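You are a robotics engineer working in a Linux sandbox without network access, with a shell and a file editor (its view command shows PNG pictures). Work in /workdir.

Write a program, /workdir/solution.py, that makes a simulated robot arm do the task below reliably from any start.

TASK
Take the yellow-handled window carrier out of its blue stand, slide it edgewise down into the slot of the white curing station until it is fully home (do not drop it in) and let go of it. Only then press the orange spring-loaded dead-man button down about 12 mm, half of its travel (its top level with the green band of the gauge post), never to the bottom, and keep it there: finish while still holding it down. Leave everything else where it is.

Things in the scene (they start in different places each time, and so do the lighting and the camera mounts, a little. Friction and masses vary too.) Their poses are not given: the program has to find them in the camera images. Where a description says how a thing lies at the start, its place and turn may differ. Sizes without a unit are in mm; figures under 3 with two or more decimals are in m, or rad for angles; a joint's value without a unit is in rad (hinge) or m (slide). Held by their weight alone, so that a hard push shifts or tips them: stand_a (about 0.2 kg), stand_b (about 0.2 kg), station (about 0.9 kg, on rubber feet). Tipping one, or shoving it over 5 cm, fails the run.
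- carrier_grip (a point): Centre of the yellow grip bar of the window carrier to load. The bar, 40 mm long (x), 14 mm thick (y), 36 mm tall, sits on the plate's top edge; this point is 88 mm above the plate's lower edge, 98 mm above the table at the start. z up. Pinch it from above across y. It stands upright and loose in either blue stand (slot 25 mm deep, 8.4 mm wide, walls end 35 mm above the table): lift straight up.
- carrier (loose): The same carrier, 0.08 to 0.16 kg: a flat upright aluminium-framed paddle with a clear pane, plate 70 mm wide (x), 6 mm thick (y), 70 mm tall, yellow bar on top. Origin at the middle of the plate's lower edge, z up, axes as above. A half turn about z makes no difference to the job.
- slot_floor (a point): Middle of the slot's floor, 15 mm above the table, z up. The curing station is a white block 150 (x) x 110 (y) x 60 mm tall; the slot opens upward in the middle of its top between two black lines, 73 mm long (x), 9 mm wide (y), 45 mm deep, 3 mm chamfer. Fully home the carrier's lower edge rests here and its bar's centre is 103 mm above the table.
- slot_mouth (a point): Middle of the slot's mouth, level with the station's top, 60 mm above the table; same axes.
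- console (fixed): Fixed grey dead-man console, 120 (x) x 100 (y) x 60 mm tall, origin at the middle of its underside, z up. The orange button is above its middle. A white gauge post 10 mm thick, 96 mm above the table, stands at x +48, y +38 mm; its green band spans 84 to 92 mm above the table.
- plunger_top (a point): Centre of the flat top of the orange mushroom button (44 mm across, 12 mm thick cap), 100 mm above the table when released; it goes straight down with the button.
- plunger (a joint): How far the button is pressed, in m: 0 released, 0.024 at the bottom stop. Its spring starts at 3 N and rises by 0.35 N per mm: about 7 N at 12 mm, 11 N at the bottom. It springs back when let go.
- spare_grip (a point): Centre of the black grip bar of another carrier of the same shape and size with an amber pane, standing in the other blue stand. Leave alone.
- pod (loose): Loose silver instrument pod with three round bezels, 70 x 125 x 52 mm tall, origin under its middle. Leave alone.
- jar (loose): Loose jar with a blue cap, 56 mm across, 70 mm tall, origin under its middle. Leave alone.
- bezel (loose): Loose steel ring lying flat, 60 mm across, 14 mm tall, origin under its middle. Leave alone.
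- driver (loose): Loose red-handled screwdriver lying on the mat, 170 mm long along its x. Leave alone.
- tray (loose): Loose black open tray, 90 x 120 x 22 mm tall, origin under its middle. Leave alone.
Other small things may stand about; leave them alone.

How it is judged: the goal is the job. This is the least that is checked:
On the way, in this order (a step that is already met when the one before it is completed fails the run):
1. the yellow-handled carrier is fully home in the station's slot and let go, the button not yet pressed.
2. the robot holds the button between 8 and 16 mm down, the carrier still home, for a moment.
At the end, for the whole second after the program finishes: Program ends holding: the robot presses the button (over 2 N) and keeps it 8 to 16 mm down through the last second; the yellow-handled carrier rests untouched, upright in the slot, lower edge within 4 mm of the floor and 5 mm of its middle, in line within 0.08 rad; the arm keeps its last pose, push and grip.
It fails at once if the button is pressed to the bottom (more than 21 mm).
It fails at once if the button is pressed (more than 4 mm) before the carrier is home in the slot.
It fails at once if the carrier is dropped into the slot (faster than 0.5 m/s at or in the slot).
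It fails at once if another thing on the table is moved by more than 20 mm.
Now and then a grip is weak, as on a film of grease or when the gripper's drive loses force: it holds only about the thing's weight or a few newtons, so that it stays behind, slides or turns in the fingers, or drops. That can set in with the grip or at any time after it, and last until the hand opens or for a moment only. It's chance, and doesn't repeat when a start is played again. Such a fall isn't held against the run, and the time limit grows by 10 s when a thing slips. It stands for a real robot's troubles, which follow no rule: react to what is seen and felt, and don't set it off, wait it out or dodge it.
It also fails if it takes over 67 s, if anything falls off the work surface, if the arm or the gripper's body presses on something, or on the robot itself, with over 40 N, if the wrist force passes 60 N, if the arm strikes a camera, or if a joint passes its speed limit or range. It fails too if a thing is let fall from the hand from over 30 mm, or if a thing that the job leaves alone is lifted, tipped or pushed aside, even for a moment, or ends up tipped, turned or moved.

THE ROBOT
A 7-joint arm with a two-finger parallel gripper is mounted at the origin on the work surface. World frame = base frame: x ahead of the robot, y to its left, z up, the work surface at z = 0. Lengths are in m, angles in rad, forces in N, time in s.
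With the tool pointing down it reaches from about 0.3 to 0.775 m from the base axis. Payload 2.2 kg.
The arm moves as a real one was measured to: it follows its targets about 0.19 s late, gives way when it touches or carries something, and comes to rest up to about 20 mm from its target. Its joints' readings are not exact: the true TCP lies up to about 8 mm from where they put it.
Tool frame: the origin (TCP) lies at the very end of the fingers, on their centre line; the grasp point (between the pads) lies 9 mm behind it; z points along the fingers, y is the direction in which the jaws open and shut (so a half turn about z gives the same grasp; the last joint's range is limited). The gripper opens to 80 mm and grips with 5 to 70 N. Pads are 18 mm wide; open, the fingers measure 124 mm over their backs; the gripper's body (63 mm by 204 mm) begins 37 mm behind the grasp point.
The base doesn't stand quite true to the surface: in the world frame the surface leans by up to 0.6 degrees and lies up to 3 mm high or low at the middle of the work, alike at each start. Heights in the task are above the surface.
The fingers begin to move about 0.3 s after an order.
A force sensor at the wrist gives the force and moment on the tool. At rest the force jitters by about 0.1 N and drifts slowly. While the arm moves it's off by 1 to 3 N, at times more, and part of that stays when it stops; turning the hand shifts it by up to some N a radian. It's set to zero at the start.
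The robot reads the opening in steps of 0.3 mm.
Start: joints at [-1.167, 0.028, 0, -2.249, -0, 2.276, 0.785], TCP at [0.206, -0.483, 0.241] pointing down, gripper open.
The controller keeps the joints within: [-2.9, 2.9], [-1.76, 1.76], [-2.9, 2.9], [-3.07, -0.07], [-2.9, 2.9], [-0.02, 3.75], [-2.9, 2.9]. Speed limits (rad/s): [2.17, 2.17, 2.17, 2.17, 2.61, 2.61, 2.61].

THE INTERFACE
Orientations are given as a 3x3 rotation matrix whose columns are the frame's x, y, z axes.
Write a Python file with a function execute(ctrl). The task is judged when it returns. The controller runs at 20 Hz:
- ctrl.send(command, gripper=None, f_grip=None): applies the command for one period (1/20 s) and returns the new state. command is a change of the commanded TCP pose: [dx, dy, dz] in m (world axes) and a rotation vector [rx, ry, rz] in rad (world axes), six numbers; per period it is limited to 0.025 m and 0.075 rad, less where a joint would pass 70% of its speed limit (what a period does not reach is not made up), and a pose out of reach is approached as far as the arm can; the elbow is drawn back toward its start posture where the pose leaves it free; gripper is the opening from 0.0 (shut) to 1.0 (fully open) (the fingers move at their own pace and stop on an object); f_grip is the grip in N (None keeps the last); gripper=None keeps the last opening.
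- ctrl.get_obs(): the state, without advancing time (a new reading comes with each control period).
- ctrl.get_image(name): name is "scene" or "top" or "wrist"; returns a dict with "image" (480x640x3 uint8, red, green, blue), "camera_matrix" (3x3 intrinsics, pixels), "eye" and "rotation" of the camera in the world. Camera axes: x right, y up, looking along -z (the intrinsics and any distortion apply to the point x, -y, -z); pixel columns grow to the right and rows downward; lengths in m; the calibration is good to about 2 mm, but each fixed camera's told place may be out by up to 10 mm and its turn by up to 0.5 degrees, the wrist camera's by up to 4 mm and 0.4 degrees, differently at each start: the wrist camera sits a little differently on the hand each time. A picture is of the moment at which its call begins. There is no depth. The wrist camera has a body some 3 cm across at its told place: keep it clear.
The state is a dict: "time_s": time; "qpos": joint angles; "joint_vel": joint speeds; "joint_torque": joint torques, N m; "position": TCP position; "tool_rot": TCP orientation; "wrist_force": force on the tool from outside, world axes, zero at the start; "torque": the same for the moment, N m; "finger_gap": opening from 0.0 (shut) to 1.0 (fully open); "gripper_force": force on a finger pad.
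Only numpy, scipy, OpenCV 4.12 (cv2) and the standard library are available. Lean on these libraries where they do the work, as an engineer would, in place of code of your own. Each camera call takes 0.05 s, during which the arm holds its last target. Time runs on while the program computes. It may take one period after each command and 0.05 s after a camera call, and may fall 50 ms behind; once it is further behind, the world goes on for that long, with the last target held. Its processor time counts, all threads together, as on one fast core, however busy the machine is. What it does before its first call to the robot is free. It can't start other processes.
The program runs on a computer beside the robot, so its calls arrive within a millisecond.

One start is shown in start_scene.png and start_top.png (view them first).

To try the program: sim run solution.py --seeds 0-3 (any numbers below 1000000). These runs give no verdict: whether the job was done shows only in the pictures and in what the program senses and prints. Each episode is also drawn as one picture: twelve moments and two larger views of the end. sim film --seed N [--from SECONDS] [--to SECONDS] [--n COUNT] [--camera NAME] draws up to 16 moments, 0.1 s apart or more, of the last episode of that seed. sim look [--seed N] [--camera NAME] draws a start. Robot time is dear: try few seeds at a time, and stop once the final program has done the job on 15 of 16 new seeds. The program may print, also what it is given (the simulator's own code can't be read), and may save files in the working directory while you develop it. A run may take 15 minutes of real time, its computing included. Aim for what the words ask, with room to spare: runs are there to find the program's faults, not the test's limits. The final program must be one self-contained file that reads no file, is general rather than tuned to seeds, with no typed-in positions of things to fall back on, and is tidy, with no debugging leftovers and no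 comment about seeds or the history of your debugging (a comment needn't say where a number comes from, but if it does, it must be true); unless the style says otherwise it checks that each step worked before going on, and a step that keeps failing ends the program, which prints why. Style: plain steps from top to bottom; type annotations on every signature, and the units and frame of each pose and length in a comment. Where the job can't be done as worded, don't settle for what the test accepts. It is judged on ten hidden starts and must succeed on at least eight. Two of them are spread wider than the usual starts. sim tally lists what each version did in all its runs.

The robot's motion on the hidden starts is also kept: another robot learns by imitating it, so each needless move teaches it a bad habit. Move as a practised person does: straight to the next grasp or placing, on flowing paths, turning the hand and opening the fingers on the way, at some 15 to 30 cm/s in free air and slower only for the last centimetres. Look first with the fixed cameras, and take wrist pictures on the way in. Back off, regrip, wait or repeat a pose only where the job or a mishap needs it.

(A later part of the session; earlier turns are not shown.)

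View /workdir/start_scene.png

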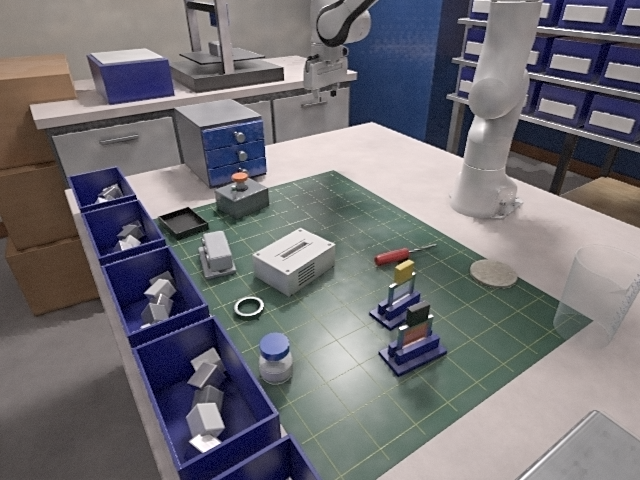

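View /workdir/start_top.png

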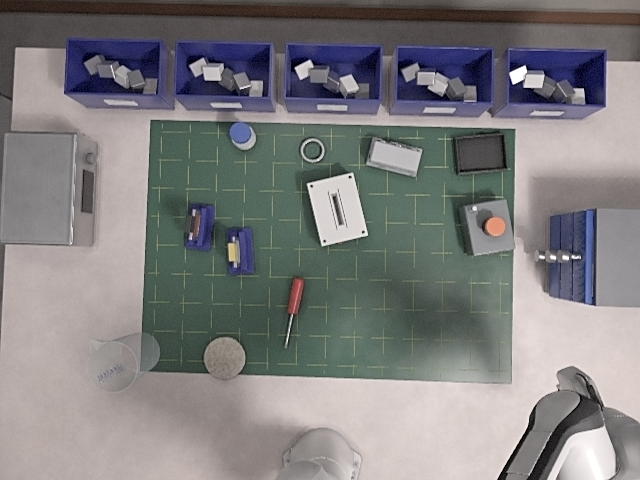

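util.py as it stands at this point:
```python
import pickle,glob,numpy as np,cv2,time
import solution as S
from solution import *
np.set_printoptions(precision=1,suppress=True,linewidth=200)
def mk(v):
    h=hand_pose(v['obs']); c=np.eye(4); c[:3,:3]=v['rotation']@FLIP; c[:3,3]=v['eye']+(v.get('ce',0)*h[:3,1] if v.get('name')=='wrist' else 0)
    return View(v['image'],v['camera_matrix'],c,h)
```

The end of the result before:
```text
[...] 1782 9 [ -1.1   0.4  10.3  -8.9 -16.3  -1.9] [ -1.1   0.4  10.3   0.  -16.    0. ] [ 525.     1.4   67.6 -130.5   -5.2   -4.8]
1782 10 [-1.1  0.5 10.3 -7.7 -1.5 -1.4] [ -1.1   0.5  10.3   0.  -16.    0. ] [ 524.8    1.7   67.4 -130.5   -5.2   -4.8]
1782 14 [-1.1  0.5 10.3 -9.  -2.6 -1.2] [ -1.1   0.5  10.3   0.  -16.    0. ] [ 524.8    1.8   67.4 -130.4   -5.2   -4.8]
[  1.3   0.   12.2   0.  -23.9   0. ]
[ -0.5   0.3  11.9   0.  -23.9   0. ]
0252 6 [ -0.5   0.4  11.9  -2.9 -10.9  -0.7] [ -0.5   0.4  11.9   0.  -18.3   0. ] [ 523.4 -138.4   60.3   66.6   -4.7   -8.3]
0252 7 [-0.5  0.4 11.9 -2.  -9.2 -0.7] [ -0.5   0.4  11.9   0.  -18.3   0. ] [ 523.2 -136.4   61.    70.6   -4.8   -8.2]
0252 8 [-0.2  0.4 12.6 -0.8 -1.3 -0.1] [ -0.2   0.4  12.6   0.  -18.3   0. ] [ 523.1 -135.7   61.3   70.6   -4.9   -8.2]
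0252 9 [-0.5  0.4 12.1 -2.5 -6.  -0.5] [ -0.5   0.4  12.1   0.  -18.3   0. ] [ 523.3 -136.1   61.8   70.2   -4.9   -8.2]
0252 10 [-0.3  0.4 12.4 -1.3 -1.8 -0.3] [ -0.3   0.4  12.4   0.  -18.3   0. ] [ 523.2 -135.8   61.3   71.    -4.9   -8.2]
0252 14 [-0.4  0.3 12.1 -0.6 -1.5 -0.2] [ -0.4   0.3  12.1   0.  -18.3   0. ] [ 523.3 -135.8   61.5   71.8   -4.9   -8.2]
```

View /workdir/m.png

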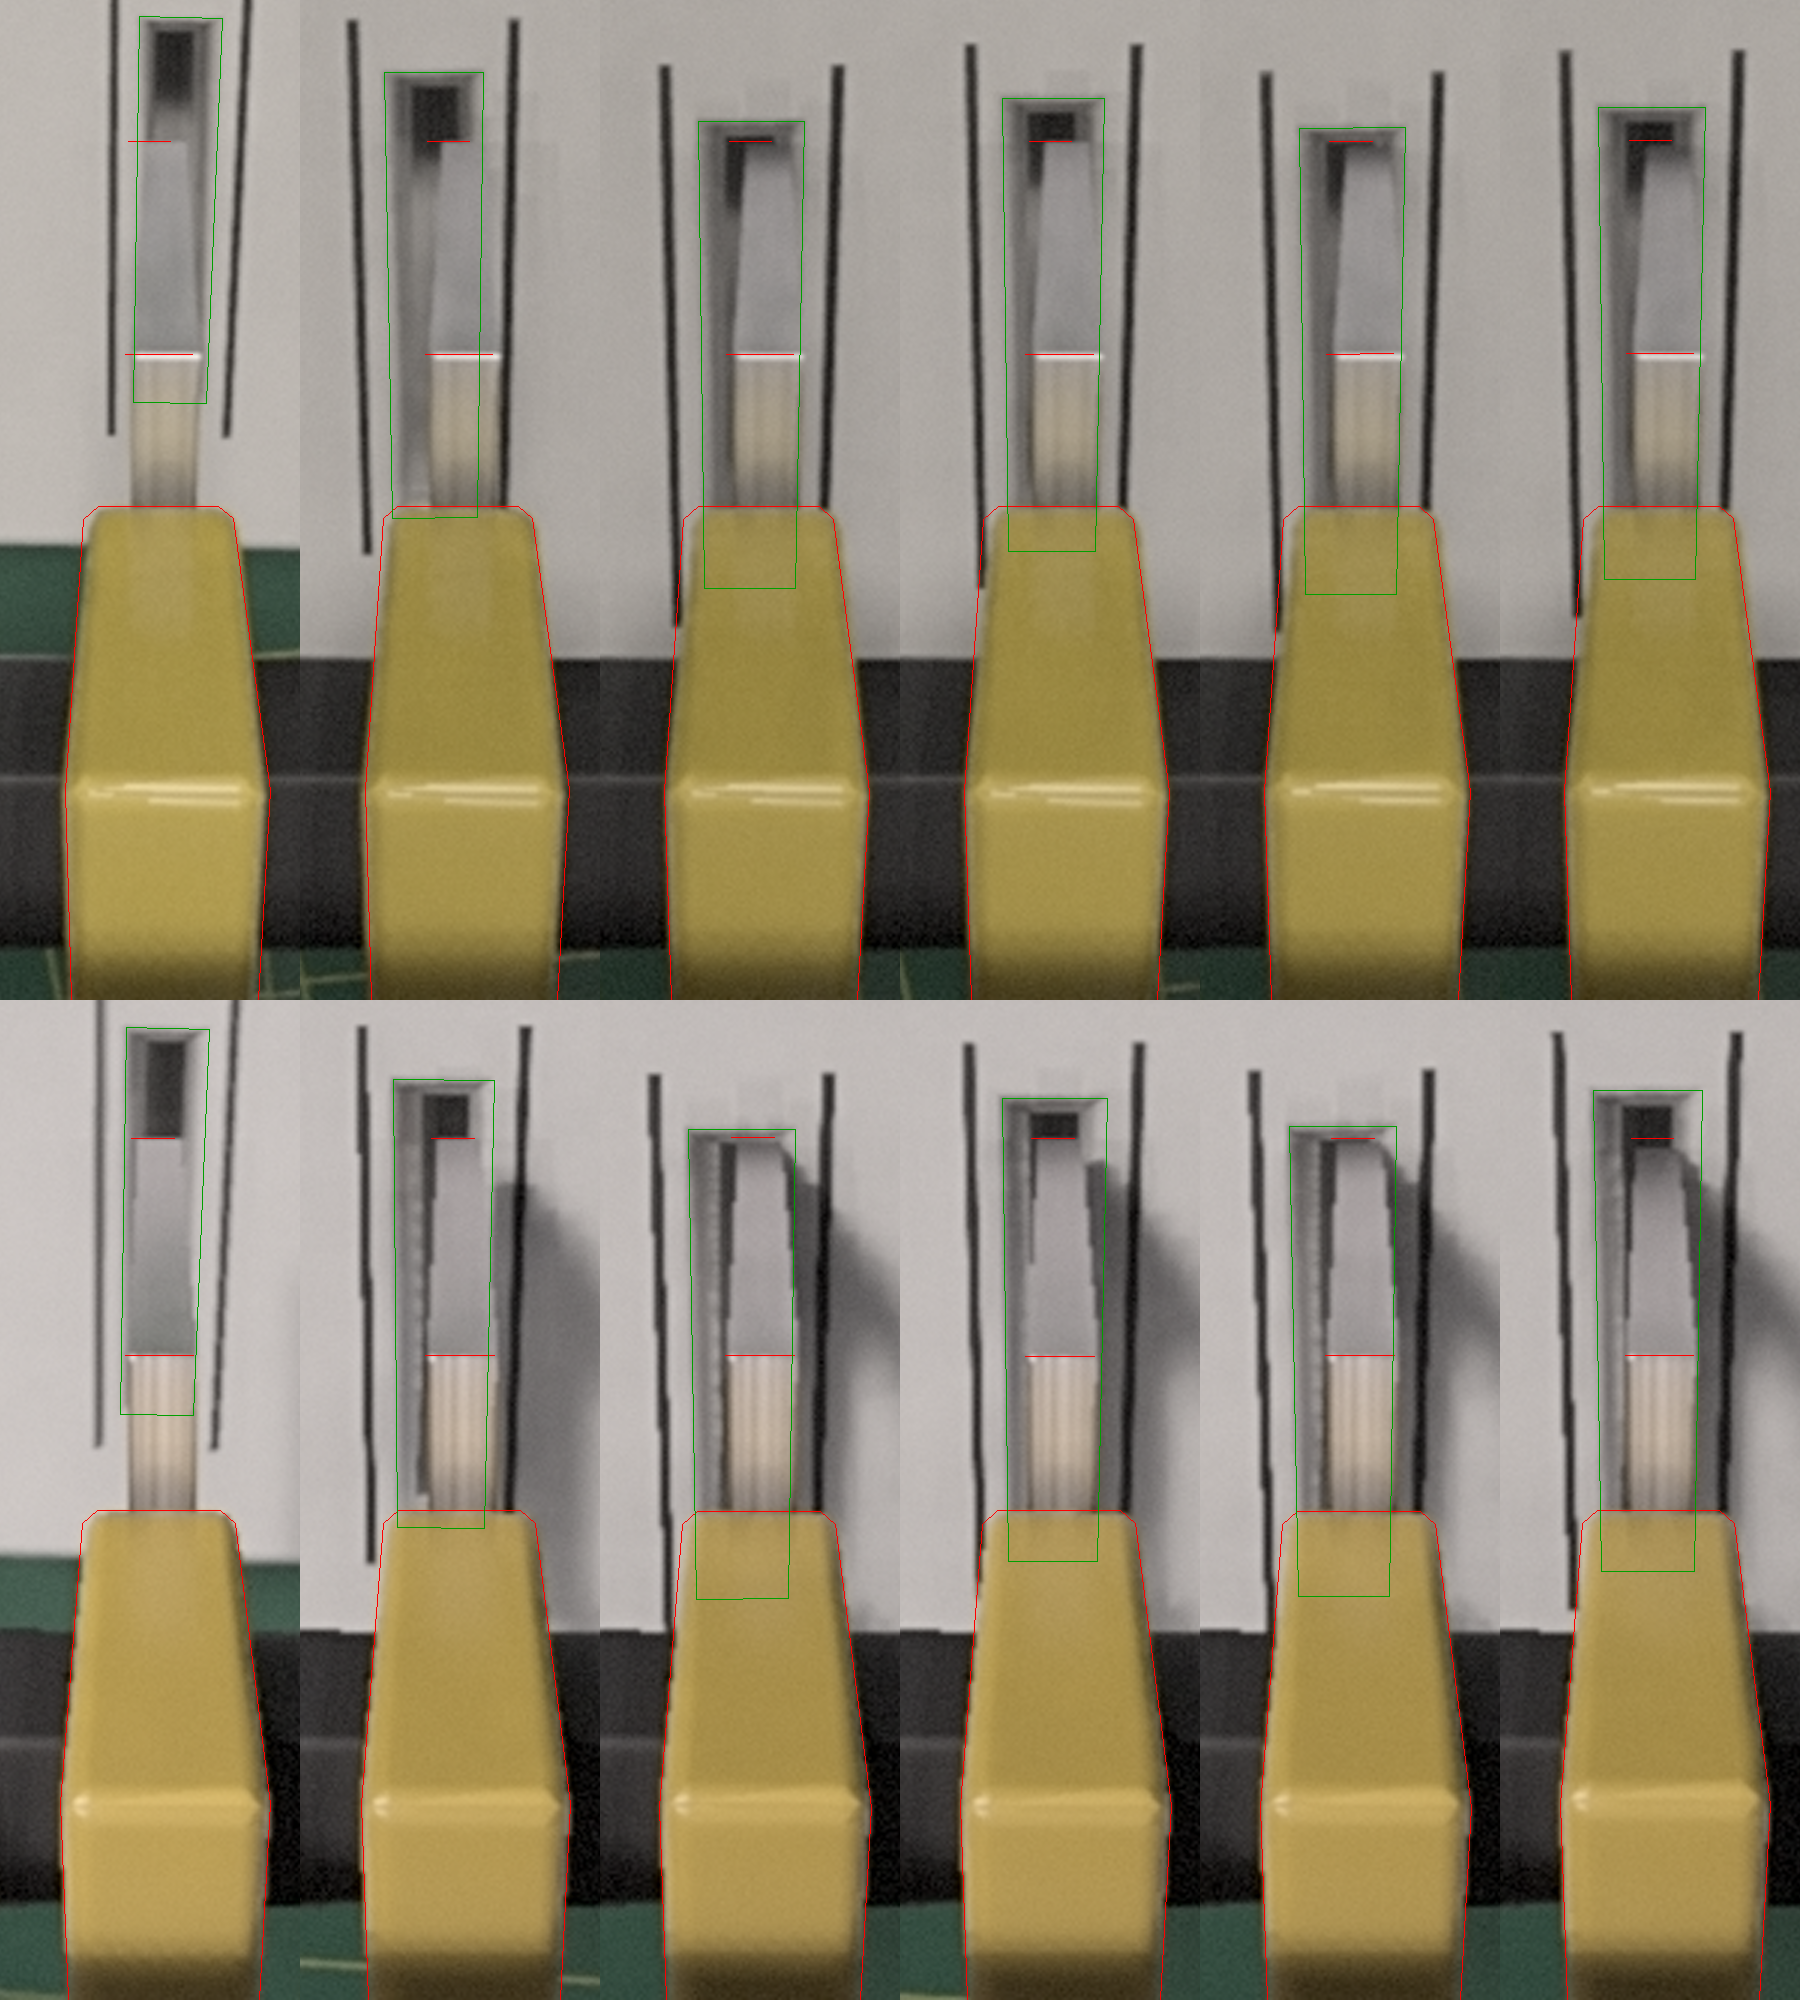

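```bash
cd /workdir && cat > t9.py <<'E'
from util import *
D=[]
for f in sorted(glob.glob('d/run_*')):
    log,ims=pickle.load(open(f,'rb')); top=mk(ims[0]); sc=Scene(locate_carrier(top),locate_station(top),None,False,np.array([0,0,.012,0,0,0]))
    try:
        a=sc.sight_carrier(mk(ims[2])); b=sc.see_standing(mk(ims[3])); g=[l for l in log if l[3]['gripper_force']>30][0][3]
    except Exception as e: print(f,e); continue
    pre=to_numbers(np.linalg.inv(hand_pose(g))@to_matrix(sc.carrier)); sc.held=pre*[1,0,1,0,1,0]+[0,0,0,0,PITCH_BIAS,0]
    H=[im for im in ims[4:] if .16<im['obs']['finger_gap']<.19 and im['obs']['gripper_force']>5]
    k=[i for i,im in enumerate(H) if np.linalg.norm(im['obs']['position'][:2]-sc.station[:2])<.04 and im['obs']['position'][2]<.205][0]
    if k<2: print(f,'short'); continue
    R=[]
    for im in H[k-2:k+2]:
        v=mk(im); sc.see_held(v); R.append((im,sc.held.copy()))
    D.append((f[-8:-4],R))
pickle.dump(D,open('held.pkl','wb'))
T=[]
for tag,R in D:
    row=[]
    for im,h in R[:3]:
        v=mk(im); q=v.project(transform(v.hand@to_matrix(h),np.array([[.035,0,-.06]])))[0]
        row.append(cv2.resize(cv2.getRectSubPix(v.image,(40,110),tuple(q))[:,:,::-1],None,fx=2,fy=2))
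    c=np.hstack(row+[np.zeros((220,6,3),np.uint8)]); cv2.putText(c,tag,(2,215),0,.5,(0,0,255)); T.append(c)
while len(T)%8: T.append(T[0]*0)
cv2.imwrite('m.png',np.vstack([np.hstack(T[i:i+8]) for i in range(0,len(T),8)])); print(len(D))
E
python t9.py
```

View /workdir/m.png

```text
48
```

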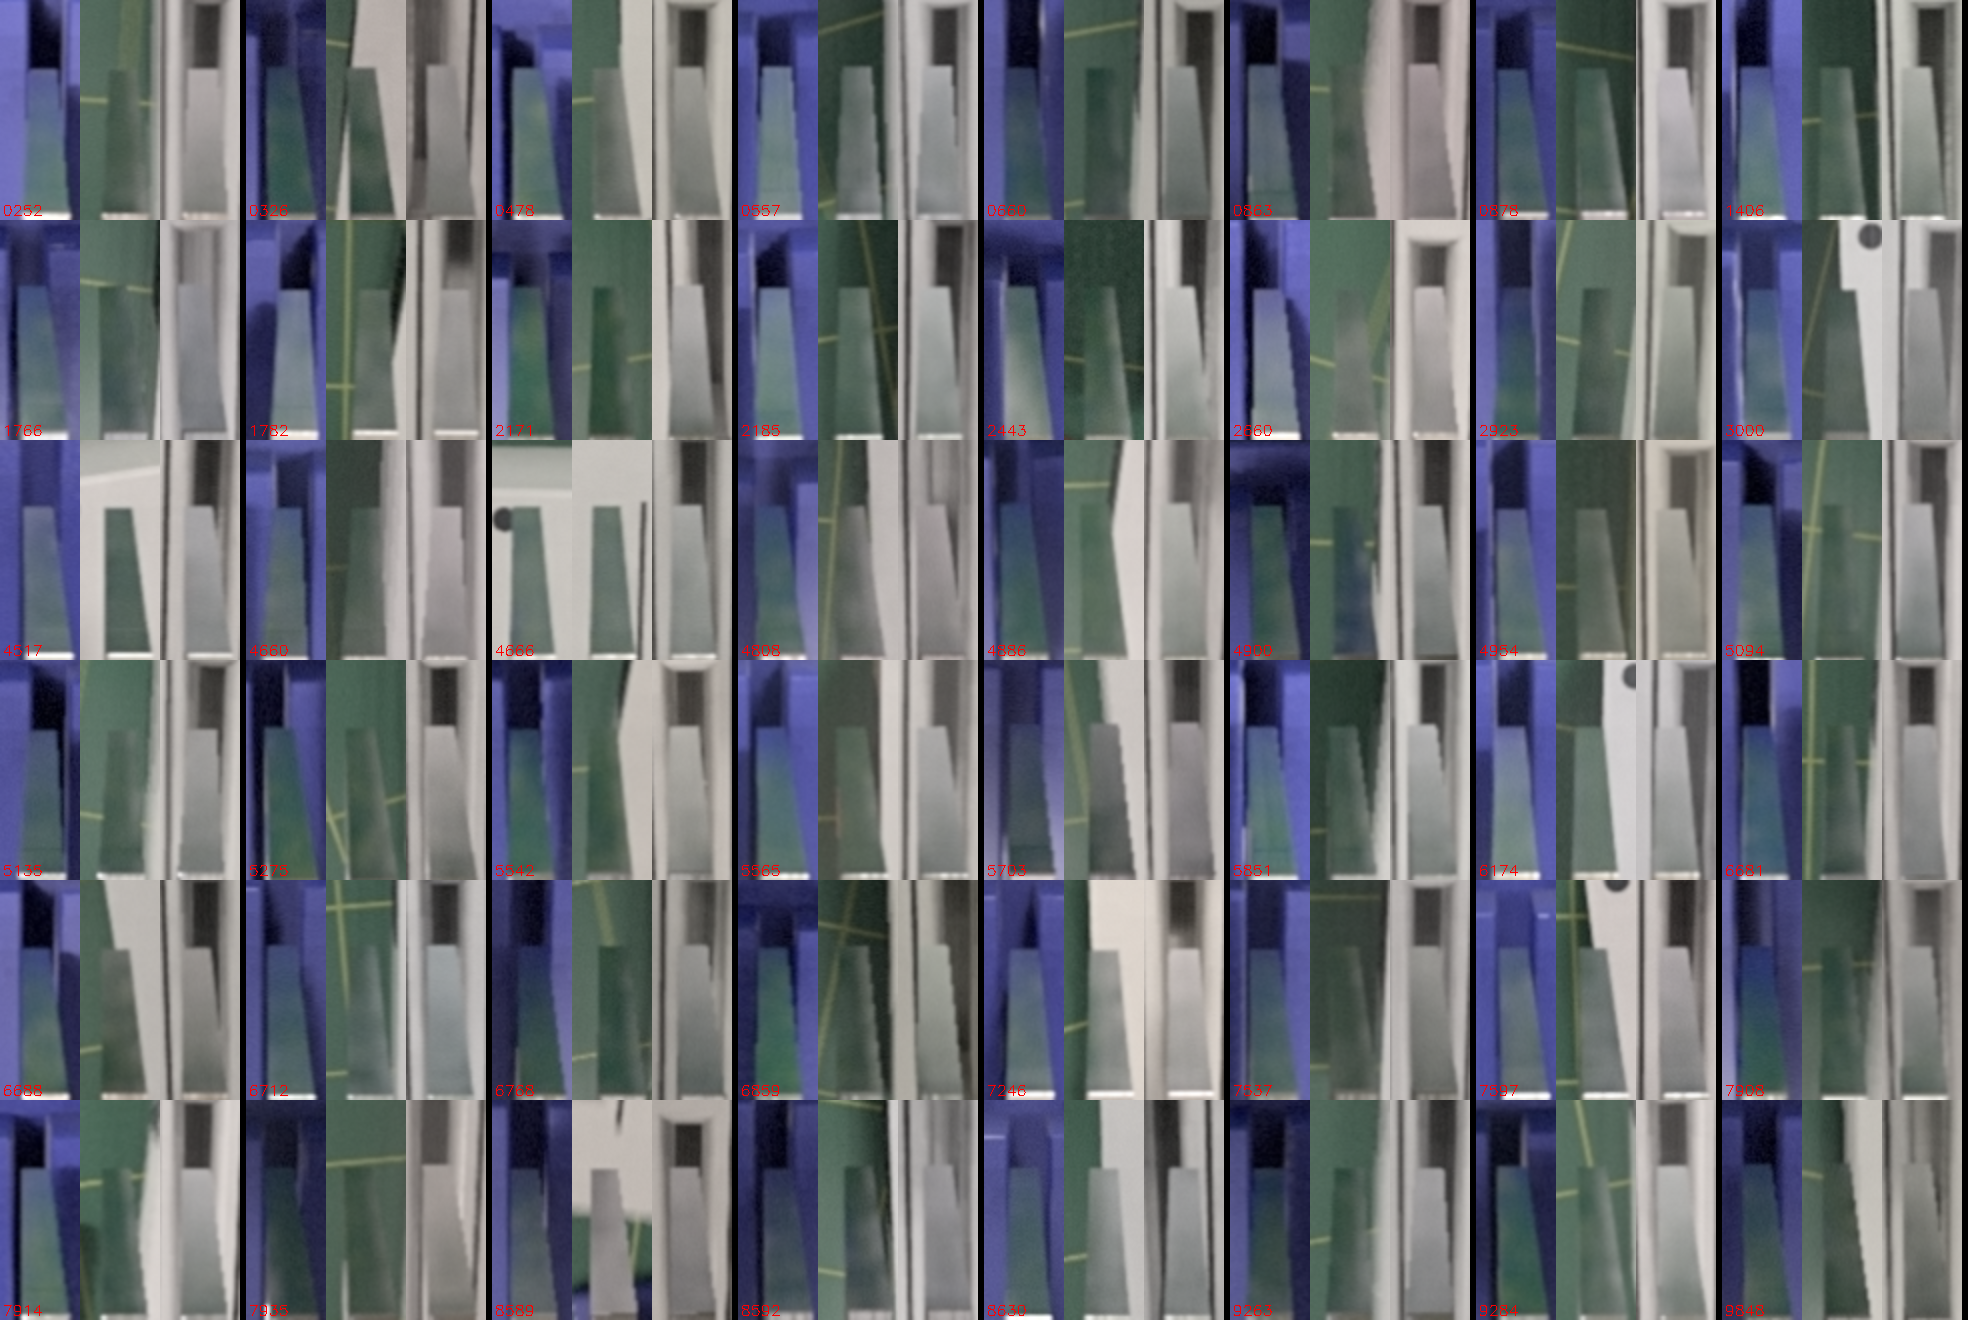

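```bash
cd /workdir && cat > t10.py <<'E'
from util import *
D=pickle.load(open('held.pkl','rb'))
ROLLS=np.arange(-0.05,0.0501,0.001)
def scores(view,held):
    colours=cv2.GaussianBlur(view.image.astype(np.float32),(0,0),0.8)
    slope=np.sqrt(np.linalg.norm(cv2.Sobel(colours,-1,1,0),axis=2))
    sides=np.array([[SHOULDER[0],y,z] for y in(-.003,.003) for z in np.linspace(-.085,-.055,16)])
    px=np.array([view.project(transform(view.hand@to_matrix(np.r_[held[:5],r]),sides)) for r in ROLLS]).astype(np.float32)
    return cv2.remap(slope,px,None,cv2.INTER_LINEAR).reshape(len(ROLLS),2,-1).mean(2)
for tag,R in D:
    S_=[scores(mk(im),h) for im,h in R]
    e=[-ROLLS[s.prod(1).argmax()]*88+0 for s in S_]
    e=[(h[1]+ROLLS[s.prod(1).argmax()]*.088)*1000 for s,(im,h) in zip(S_,R)]
    comb=(S_[0]+S_[1]+S_[2]).prod(1); c=(R[2][1][1]+ROLLS[comb.argmax()]*.088)*1000
    print(tag,np.array(e),'comb %.1f'%c,'bar y',np.array([h[1]*1000 for _,h in R]),'ce %.1f'%(R[0][0].get('ce',0)*1000))
E
python t10.py
```

```text
0252 [-0.1 -0.8 -0.5 -0.5] comb -0.4 bar y [0.3 0.3 0.4 0.4] ce 1.0
0326 [0.6 0.6 0.6 0.4] comb 0.6 bar y [0.2 0.2 0.3 0.3] ce 3.2
0478 [ 0.6  0.6 -0.2  0.2] comb 0.6 bar y [-0. -0.  0.  0.] ce 2.0
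0557 [-0.   0.1  0.2  0.1] comb 0.1 bar y [-0.   0.   0.   0.1] ce -0.3
0660 [ 0.8 -4.4  1.   0.4] comb 0.8 bar y [-0.  0.  0.  0.] ce 1.0
0863 [0.8 0.4 0.8 0.8] comb 0.8 bar y [-0.1 -0.1 -0.1 -0.1] ce 1.4
0878 [0.2 0.6 0.6 0.5] comb 0.4 bar y [0.2 0.1 0.2 0.2] ce 3.6
1406 [ 0.6 -4.6  0.9  1.3] comb 0.9 bar y [-0.3 -0.2 -0.2 -0.2] ce -0.6
1766 [0.9 0.8 0.5 0.9] comb 0.8 bar y [-0.2 -0.1 -0.1 -0.1] ce 2.6
1782 [-2.  -2.1 -2.1  4.6] comb -2.0 bar y [0.2 0.2 0.2 0.2] ce 1.6
2171 [1.2 0.8 0.7 1. ] comb 0.7 bar y [-0.2 -0.  -0.1  0. ] ce -0.6
2185 [0.5 0.6 0.5 0.6] comb 0.5 bar y [-0. -0. -0. -0.] ce -0.1
2443 [0.5 0.6 0.7 0.6] comb 0.6 bar y [0.1 0.1 0.1 0.1] ce 1.6
2660 [-0.1 -0.6 -0.2 -0.3] comb -0.1 bar y [0.2 0.1 0.2 0.2] ce 2.2
2923 [ 0.6 -0.  -0.2 -0.1] comb -0.1 bar y [0.2 0.1 0.2 0.2] ce -0.8
3000 [ 0.9 -0.   0.4 -0.4] comb 0.4 bar y [0.2 0.3 0.3 0.2] ce 1.1
4517 [-0.3 -0.2 -0.2  0.1] comb -0.2 bar y [-0.   0.   0.   0.1] ce 3.2
4660 [-0.2 -0.3 -0.  -0.1] comb -0.1 bar y [-0.2 -0.2 -0.1 -0.1] ce -1.9
4666 [0.8 0.8 0.8 0.7] comb 0.8 bar y [-0.2 -0.2 -0.2 -0.2] ce -0.2
4808 [1.3 0.5 1.  1.1] comb 1.0 bar y [-0.1 -0.1 -0.  -0.1] ce 1.9
4886 [1.3 1.6 1.6 1.5] comb 1.5 bar y [-0.  -0.  -0.  -0.1] ce 1.6
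4900 [ 0.4 -4.1  0.4  0.5] comb 0.4 bar y [0.2 0.2 0.2 0.2] ce 2.7
4954 [0.3 0.5 0.7 0.6] comb 0.4 bar y [0.1 0.  0.1 0.1] ce 2.6
5094 [1.3 3.5 0.9 0.6] comb 1.0 bar y [-0.1 -0.1 -0.   0. ] ce -1.2
5135 [-0.5 -4.4 -0.1 -0.4] comb -0.4 bar y [-0.  0.  0.  0.] ce -1.0
5275 [0.9 0.4 0.6 0.5] comb 0.6 bar y [-0.1 -0.1 -0.1 -0.2] ce 3.1
5542 [1.4 1.8 1.4 1.8] comb 1.5 bar y [ 0.3 -0.   0.1  0. ] ce 1.4
5565 [0.9 0.8 0.8 0.8] comb 0.8 bar y [-0. -0. -0. -0.] ce 2.8
5703 [-0.8 -0.6  4.4 -0.6] comb -0.5 bar y [-0.   0.1  0.1  0.1] ce 2.0
5851 [ 0.8 -4.   1.   1.1] comb 0.9 bar y [-0.3 -0.3 -0.3 -0.3] ce 1.9
6174 [1.1 1.2 0.8 1.1] comb 1.1 bar y [-0.1 -0.1 -0.  -0. ] ce 0.1
6681 [ 0.7 -3.2  0.4  0.4] comb 0.5 bar y [0.1 0.1 0.1 0.2] ce 0.7
6688 [1.2 0.8 0.7 0.7] comb 0.8 bar y [0.1 0.1 0.1 0.1] ce 1.8
6712 [0.5 0.5 0.5 0.8] comb 0.5 bar y [0.2 0.2 0.2 0.2] ce 2.3
6768 [-0.6 -0.6 -0.3 -0.6] comb -0.6 bar y [0.2 0.2 0.3 0.2] ce 2.6
6859 [ 0.8 -4.2  0.7  0.9] comb 0.8 bar y [-0.1 -0.   0.  -0. ] ce 0.2
7246 [-0.4 -0.3 -0.2 -0.2] comb -0.3 bar y [0.2 0.1 0.2 0.2] ce 2.0
7537 [ 0.3 -4.5  0.9  0.8] comb 0.8 bar y [-0.1 -0.1  0.  -0. ] ce 2.0
7597 [ 0.1 -0.1  0.2  0.4] comb 0.2 bar y [0.2 0.2 0.2 0.3] ce 4.0
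7908 [0.8 0.8 0.9 0.8] comb 0.9 bar y [-0.1 -0.1 -0.  -0. ] ce 1.0
7914 [ 0.5 -0.1  0.3  0.4] comb 0.4 bar y [0.1 0.1 0.1 0.1] ce 2.2
7935 [1.3 0.6 0.9 0.9] comb 0.9 bar y [-0.1 -0.2 -0.2 -0.1] ce 3.2
8589 [1.8 1.3 1.3 1.2] comb 1.3 bar y [0.  0.  0.  0.1] ce 1.6
8592 [-0.7 -0.9 -0.7 -0.7] comb -0.9 bar y [ 0.1  0.1  0.  -0. ] ce 4.3
8630 [-0.5 -0.1  0.1 -0.4] comb -0.0 bar y [0.1 0.1 0.1 0.1] ce 0.6
9263 [1.  0.2 0.2 0.1] comb 0.3 bar y [-0.1 -0.   0.   0. ] ce -0.8
9284 [ 0.5 -4.2  0.5  0.3] comb 0.5 bar y [0.3 0.2 0.3 0.3] ce 3.7
9848 [ 0.7  0.7  0.7 -4.2] comb 0.7 bar y [0.2 0.2 0.2 0.2] ce 2.8
```

```bash
cd /workdir && cat > t11.py <<'E'
from util import *
import os,sys
n=int(sys.argv[1])
import matplotlib; matplotlib.use('Agg'); import matplotlib.pyplot as P
fs=sorted(glob.glob('d/run_*'),key=os.path.getmtime)[-n:]
fig,ax=P.subplots((n+3)//4,4,figsize=(20,3.2*((n+3)//4)))
for f,a in zip(fs,ax.ravel()):
    log,ims=pickle.load(open(f,'rb')); st=locate_station(mk(ims[0]))
    im=[im for im in ims[4:] if .16<im['obs']['finger_gap']<.19 and np.linalg.norm(im['obs']['position'][:2]-st[:2])<.04 and im['obs']['position'][2]<.205][0]
    t0=im['obs']['time_s']; L=[l for l in log if t0<=l[3]['time_s']<t0+3]
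    t=np.array([l[3]['time_s']-t0 for l in L]); e=np.array([0,0,-.076,1])
    p=np.array([hand_pose(l[3])@e for l in L])*1000; E=np.array([to_matrix(l[1])@e for l in L])*1000
    a.plot(t,p[:,1]-E[-1,1],'b',t,E[:,1]-E[-1,1],'b:',t,p[:,0]-E[-1,0],'r',t,E[:,0]-E[-1,0],'r:',t,(p[:,2]-61)/10,'k'); a.set_ylim(-4,4); a.grid(); a.set_title(f[-8:-4])
    for i in ims:
        if t0<i['obs']['time_s']<t0+3: a.axvline(i['obs']['time_s']-t0,c='g')
P.tight_layout(); P.savefig('m.png',dpi=90)
E
python t11.py 16 || echo nomp; cat tune3.py; wc surr.py
```

View /workdir/m.png

```text
nomp
from util import *
from surr import Sur
from multiprocessing import Pool
F0=S.JOINT_FRICTION.copy()
def trial(a):
    cfg,seed=a; r=np.random.default_rng(seed)
    S.JOINT_FRICTION=np.array(cfg.get('f',F0))*cfg.get('s',1); S.CREEP=.012
    Arm.CATCH_UP=5; Arm.SMOOTH=cfg.get('sm',.6); Arm.GAIN=cfg.get('kp',.4); Arm.TRIM_RATE=2.3; Arm.DELAY=cfg.get('d',.075)
    s=Sur(ns=cfg.get('ns',.03),delay=.095,f=np.array((.9,.95,.9,1.13,.7,.86,.46))*r.uniform(.85,1.15,7)); arm=Arm(s); log=[]
    def run(t):
        while arm.time<t-.025: arm.step(); log.append(np.r_[arm.pose-arm.target(arm.time-arm.DELAY),arm.command])
    def look(): arm.step(.025); s.adv(); arm.state=s.get_obs()
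    c=np.array([r.uniform(.42,.62),r.uniform(.1,.35),.1,r.uniform(-.4,.4),0,0]); st=np.array([r.uniform(.42,.62),r.uniform(-.17,.03),.14,r.uniform(-.3,.3),0,-.008])
    n=lambda k:r.normal(size=6)*[k,k,k/2,k*5,0,0]
    e=arm.head_for(raised(c+n(.008),.08),ramp=.6); run(e-.38); look(); e=arm.head_for(raised(c+n(.001),.03),.12); run(e-.38); look(); e=arm.head_for(raised(c,-.012),.12); run(e+.35)
    g=arm.pose-arm.goal; k=len(log); s.F[2]=-1.2
    e=arm.head_for(raised(arm.goal,.125),.2); run(e-.62); li=abs(np.array(log[k:])[:,:2]).max(0); look()
    e=arm.head_for(raised(st+n(.004),.075),ramp=.5); run(e-.45); look(); e=arm.head_for(raised(st+n(.001),.03),.12); run(e-.4); look()
    e=arm.head_for(raised(st+[0,-.0015,0,0,0,0],.008),.12,.4); run(e-.25); look(); e=arm.head_for(raised(st,-.003),.03,.35); run(e-.3); e=arm.head_for(raised(st,-.037),.07,.35)
    while arm.pose[2]>st[2]-.001: run(arm.time+.05)
    m=(to_matrix(arm.pose)@[0,0,-.075,1]-to_matrix(st)@[0,0,-.075,1])[:2]
    L=np.array(log)
    return np.r_[g[:3],li,m,L[:,:3].std(0),L[:,4].std(),np.diff(L[:,6:9],3,axis=0).std()]
if __name__=='__main__':
  import sys
  with Pool(4) as p:
    print('grip xyz | lift xy | mouth xy | track xyz pitch | rough')
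    for cfg in eval(sys.argv[1]):
        R=np.array(p.map(trial,[(cfg,i) for i in range(12)]))*1000; print(np.sqrt((R**2).mean(0)),'max mouth',abs(R[:,5:7]).max(0),cfg,flush=True)
  48  137 3183 surr.py
Traceback (most recent call last):
  File "/workdir/t11.py", line 4, in <module>
    import matplotlib; matplotlib.use('Agg'); import matplotlib.pyplot as P
    ^^^^^^^^^^^^^^^^^
ModuleNotFoundError: No module named 'matplotlib'
```

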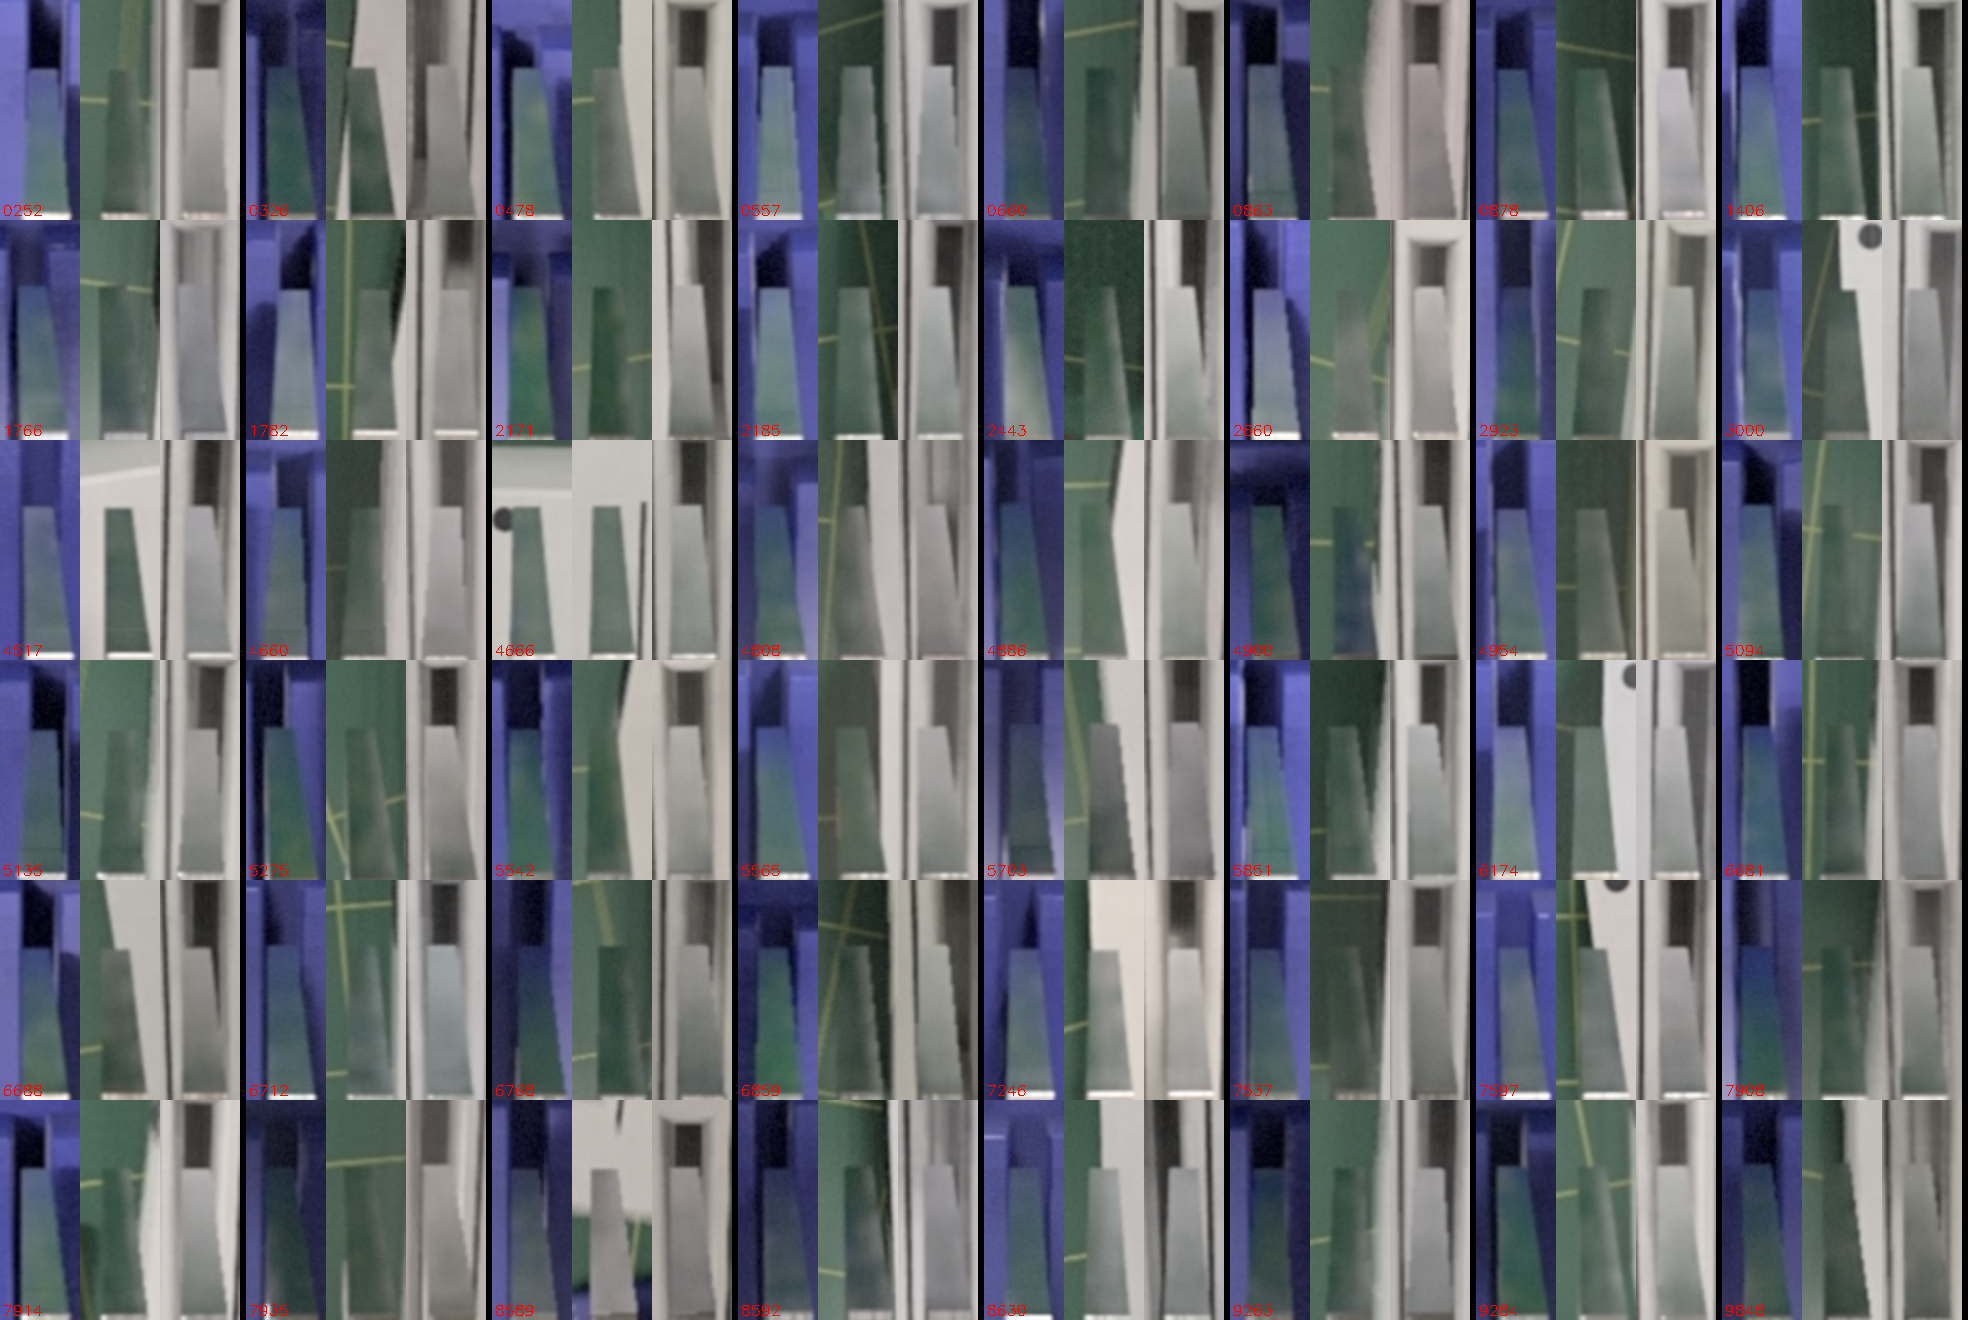

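```bash
cd /workdir && cat > t11.py <<'E'
from util import *
import os,sys
n=int(sys.argv[1])
fs=sorted(glob.glob('d/run_*'),key=os.path.getmtime)[-n:]; T=[]
for f in fs:
    log,ims=pickle.load(open(f,'rb')); st=locate_station(mk(ims[0]))
    im=[im for im in ims[4:] if .16<im['obs']['finger_gap']<.19 and np.linalg.norm(im['obs']['position'][:2]-st[:2])<.04 and im['obs']['position'][2]<.205][0]
    t0=im['obs']['time_s']; L=[l for l in log if t0<=l[3]['time_s']<t0+2.4]
    t=np.array([l[3]['time_s']-t0 for l in L]); e=np.array([0,0,-.076,1])
    p=np.array([hand_pose(l[3])@e for l in L])*1000; E=np.array([to_matrix(l[1])@e for l in L])*1000
    c=np.full((320,480,3),255,np.uint8); k=np.argmin(abs(t-1.6))
    for y in range(-3,4): cv2.line(c,(0,160-40*y),(480,160-40*y),(120 if y==0 else 220,)*3)
    for y,col,w in((p[:,1]-E[k,1],(255,0,0),2),(E[:,1]-E[k,1],(255,150,150),1),(p[:,0]-E[k,0],(0,0,255),2),(E[:,0]-E[k,0],(150,150,255),1),((p[:,2]-61)/10,(0,0,0),1)):
        cv2.polylines(c,[np.c_[t*200,160-40*y].astype(np.int32)],False,col,w,cv2.LINE_AA)
    for i in ims:
        x=int((i['obs']['time_s']-t0)*200); cv2.line(c,(x,0),(x,320),(0,180,0))
    cv2.putText(c,f[-8:-4],(380,20),0,.7,0); c[:,-1]=0; c[-1]=0; T.append(c)
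while len(T)%4: T.append(T[0]*0)
cv2.imwrite('m.png',np.vstack([np.hstack(T[i:i+4]) for i in range(0,len(T),4)]))
E
python t11.py 16
```

View /workdir/m.png

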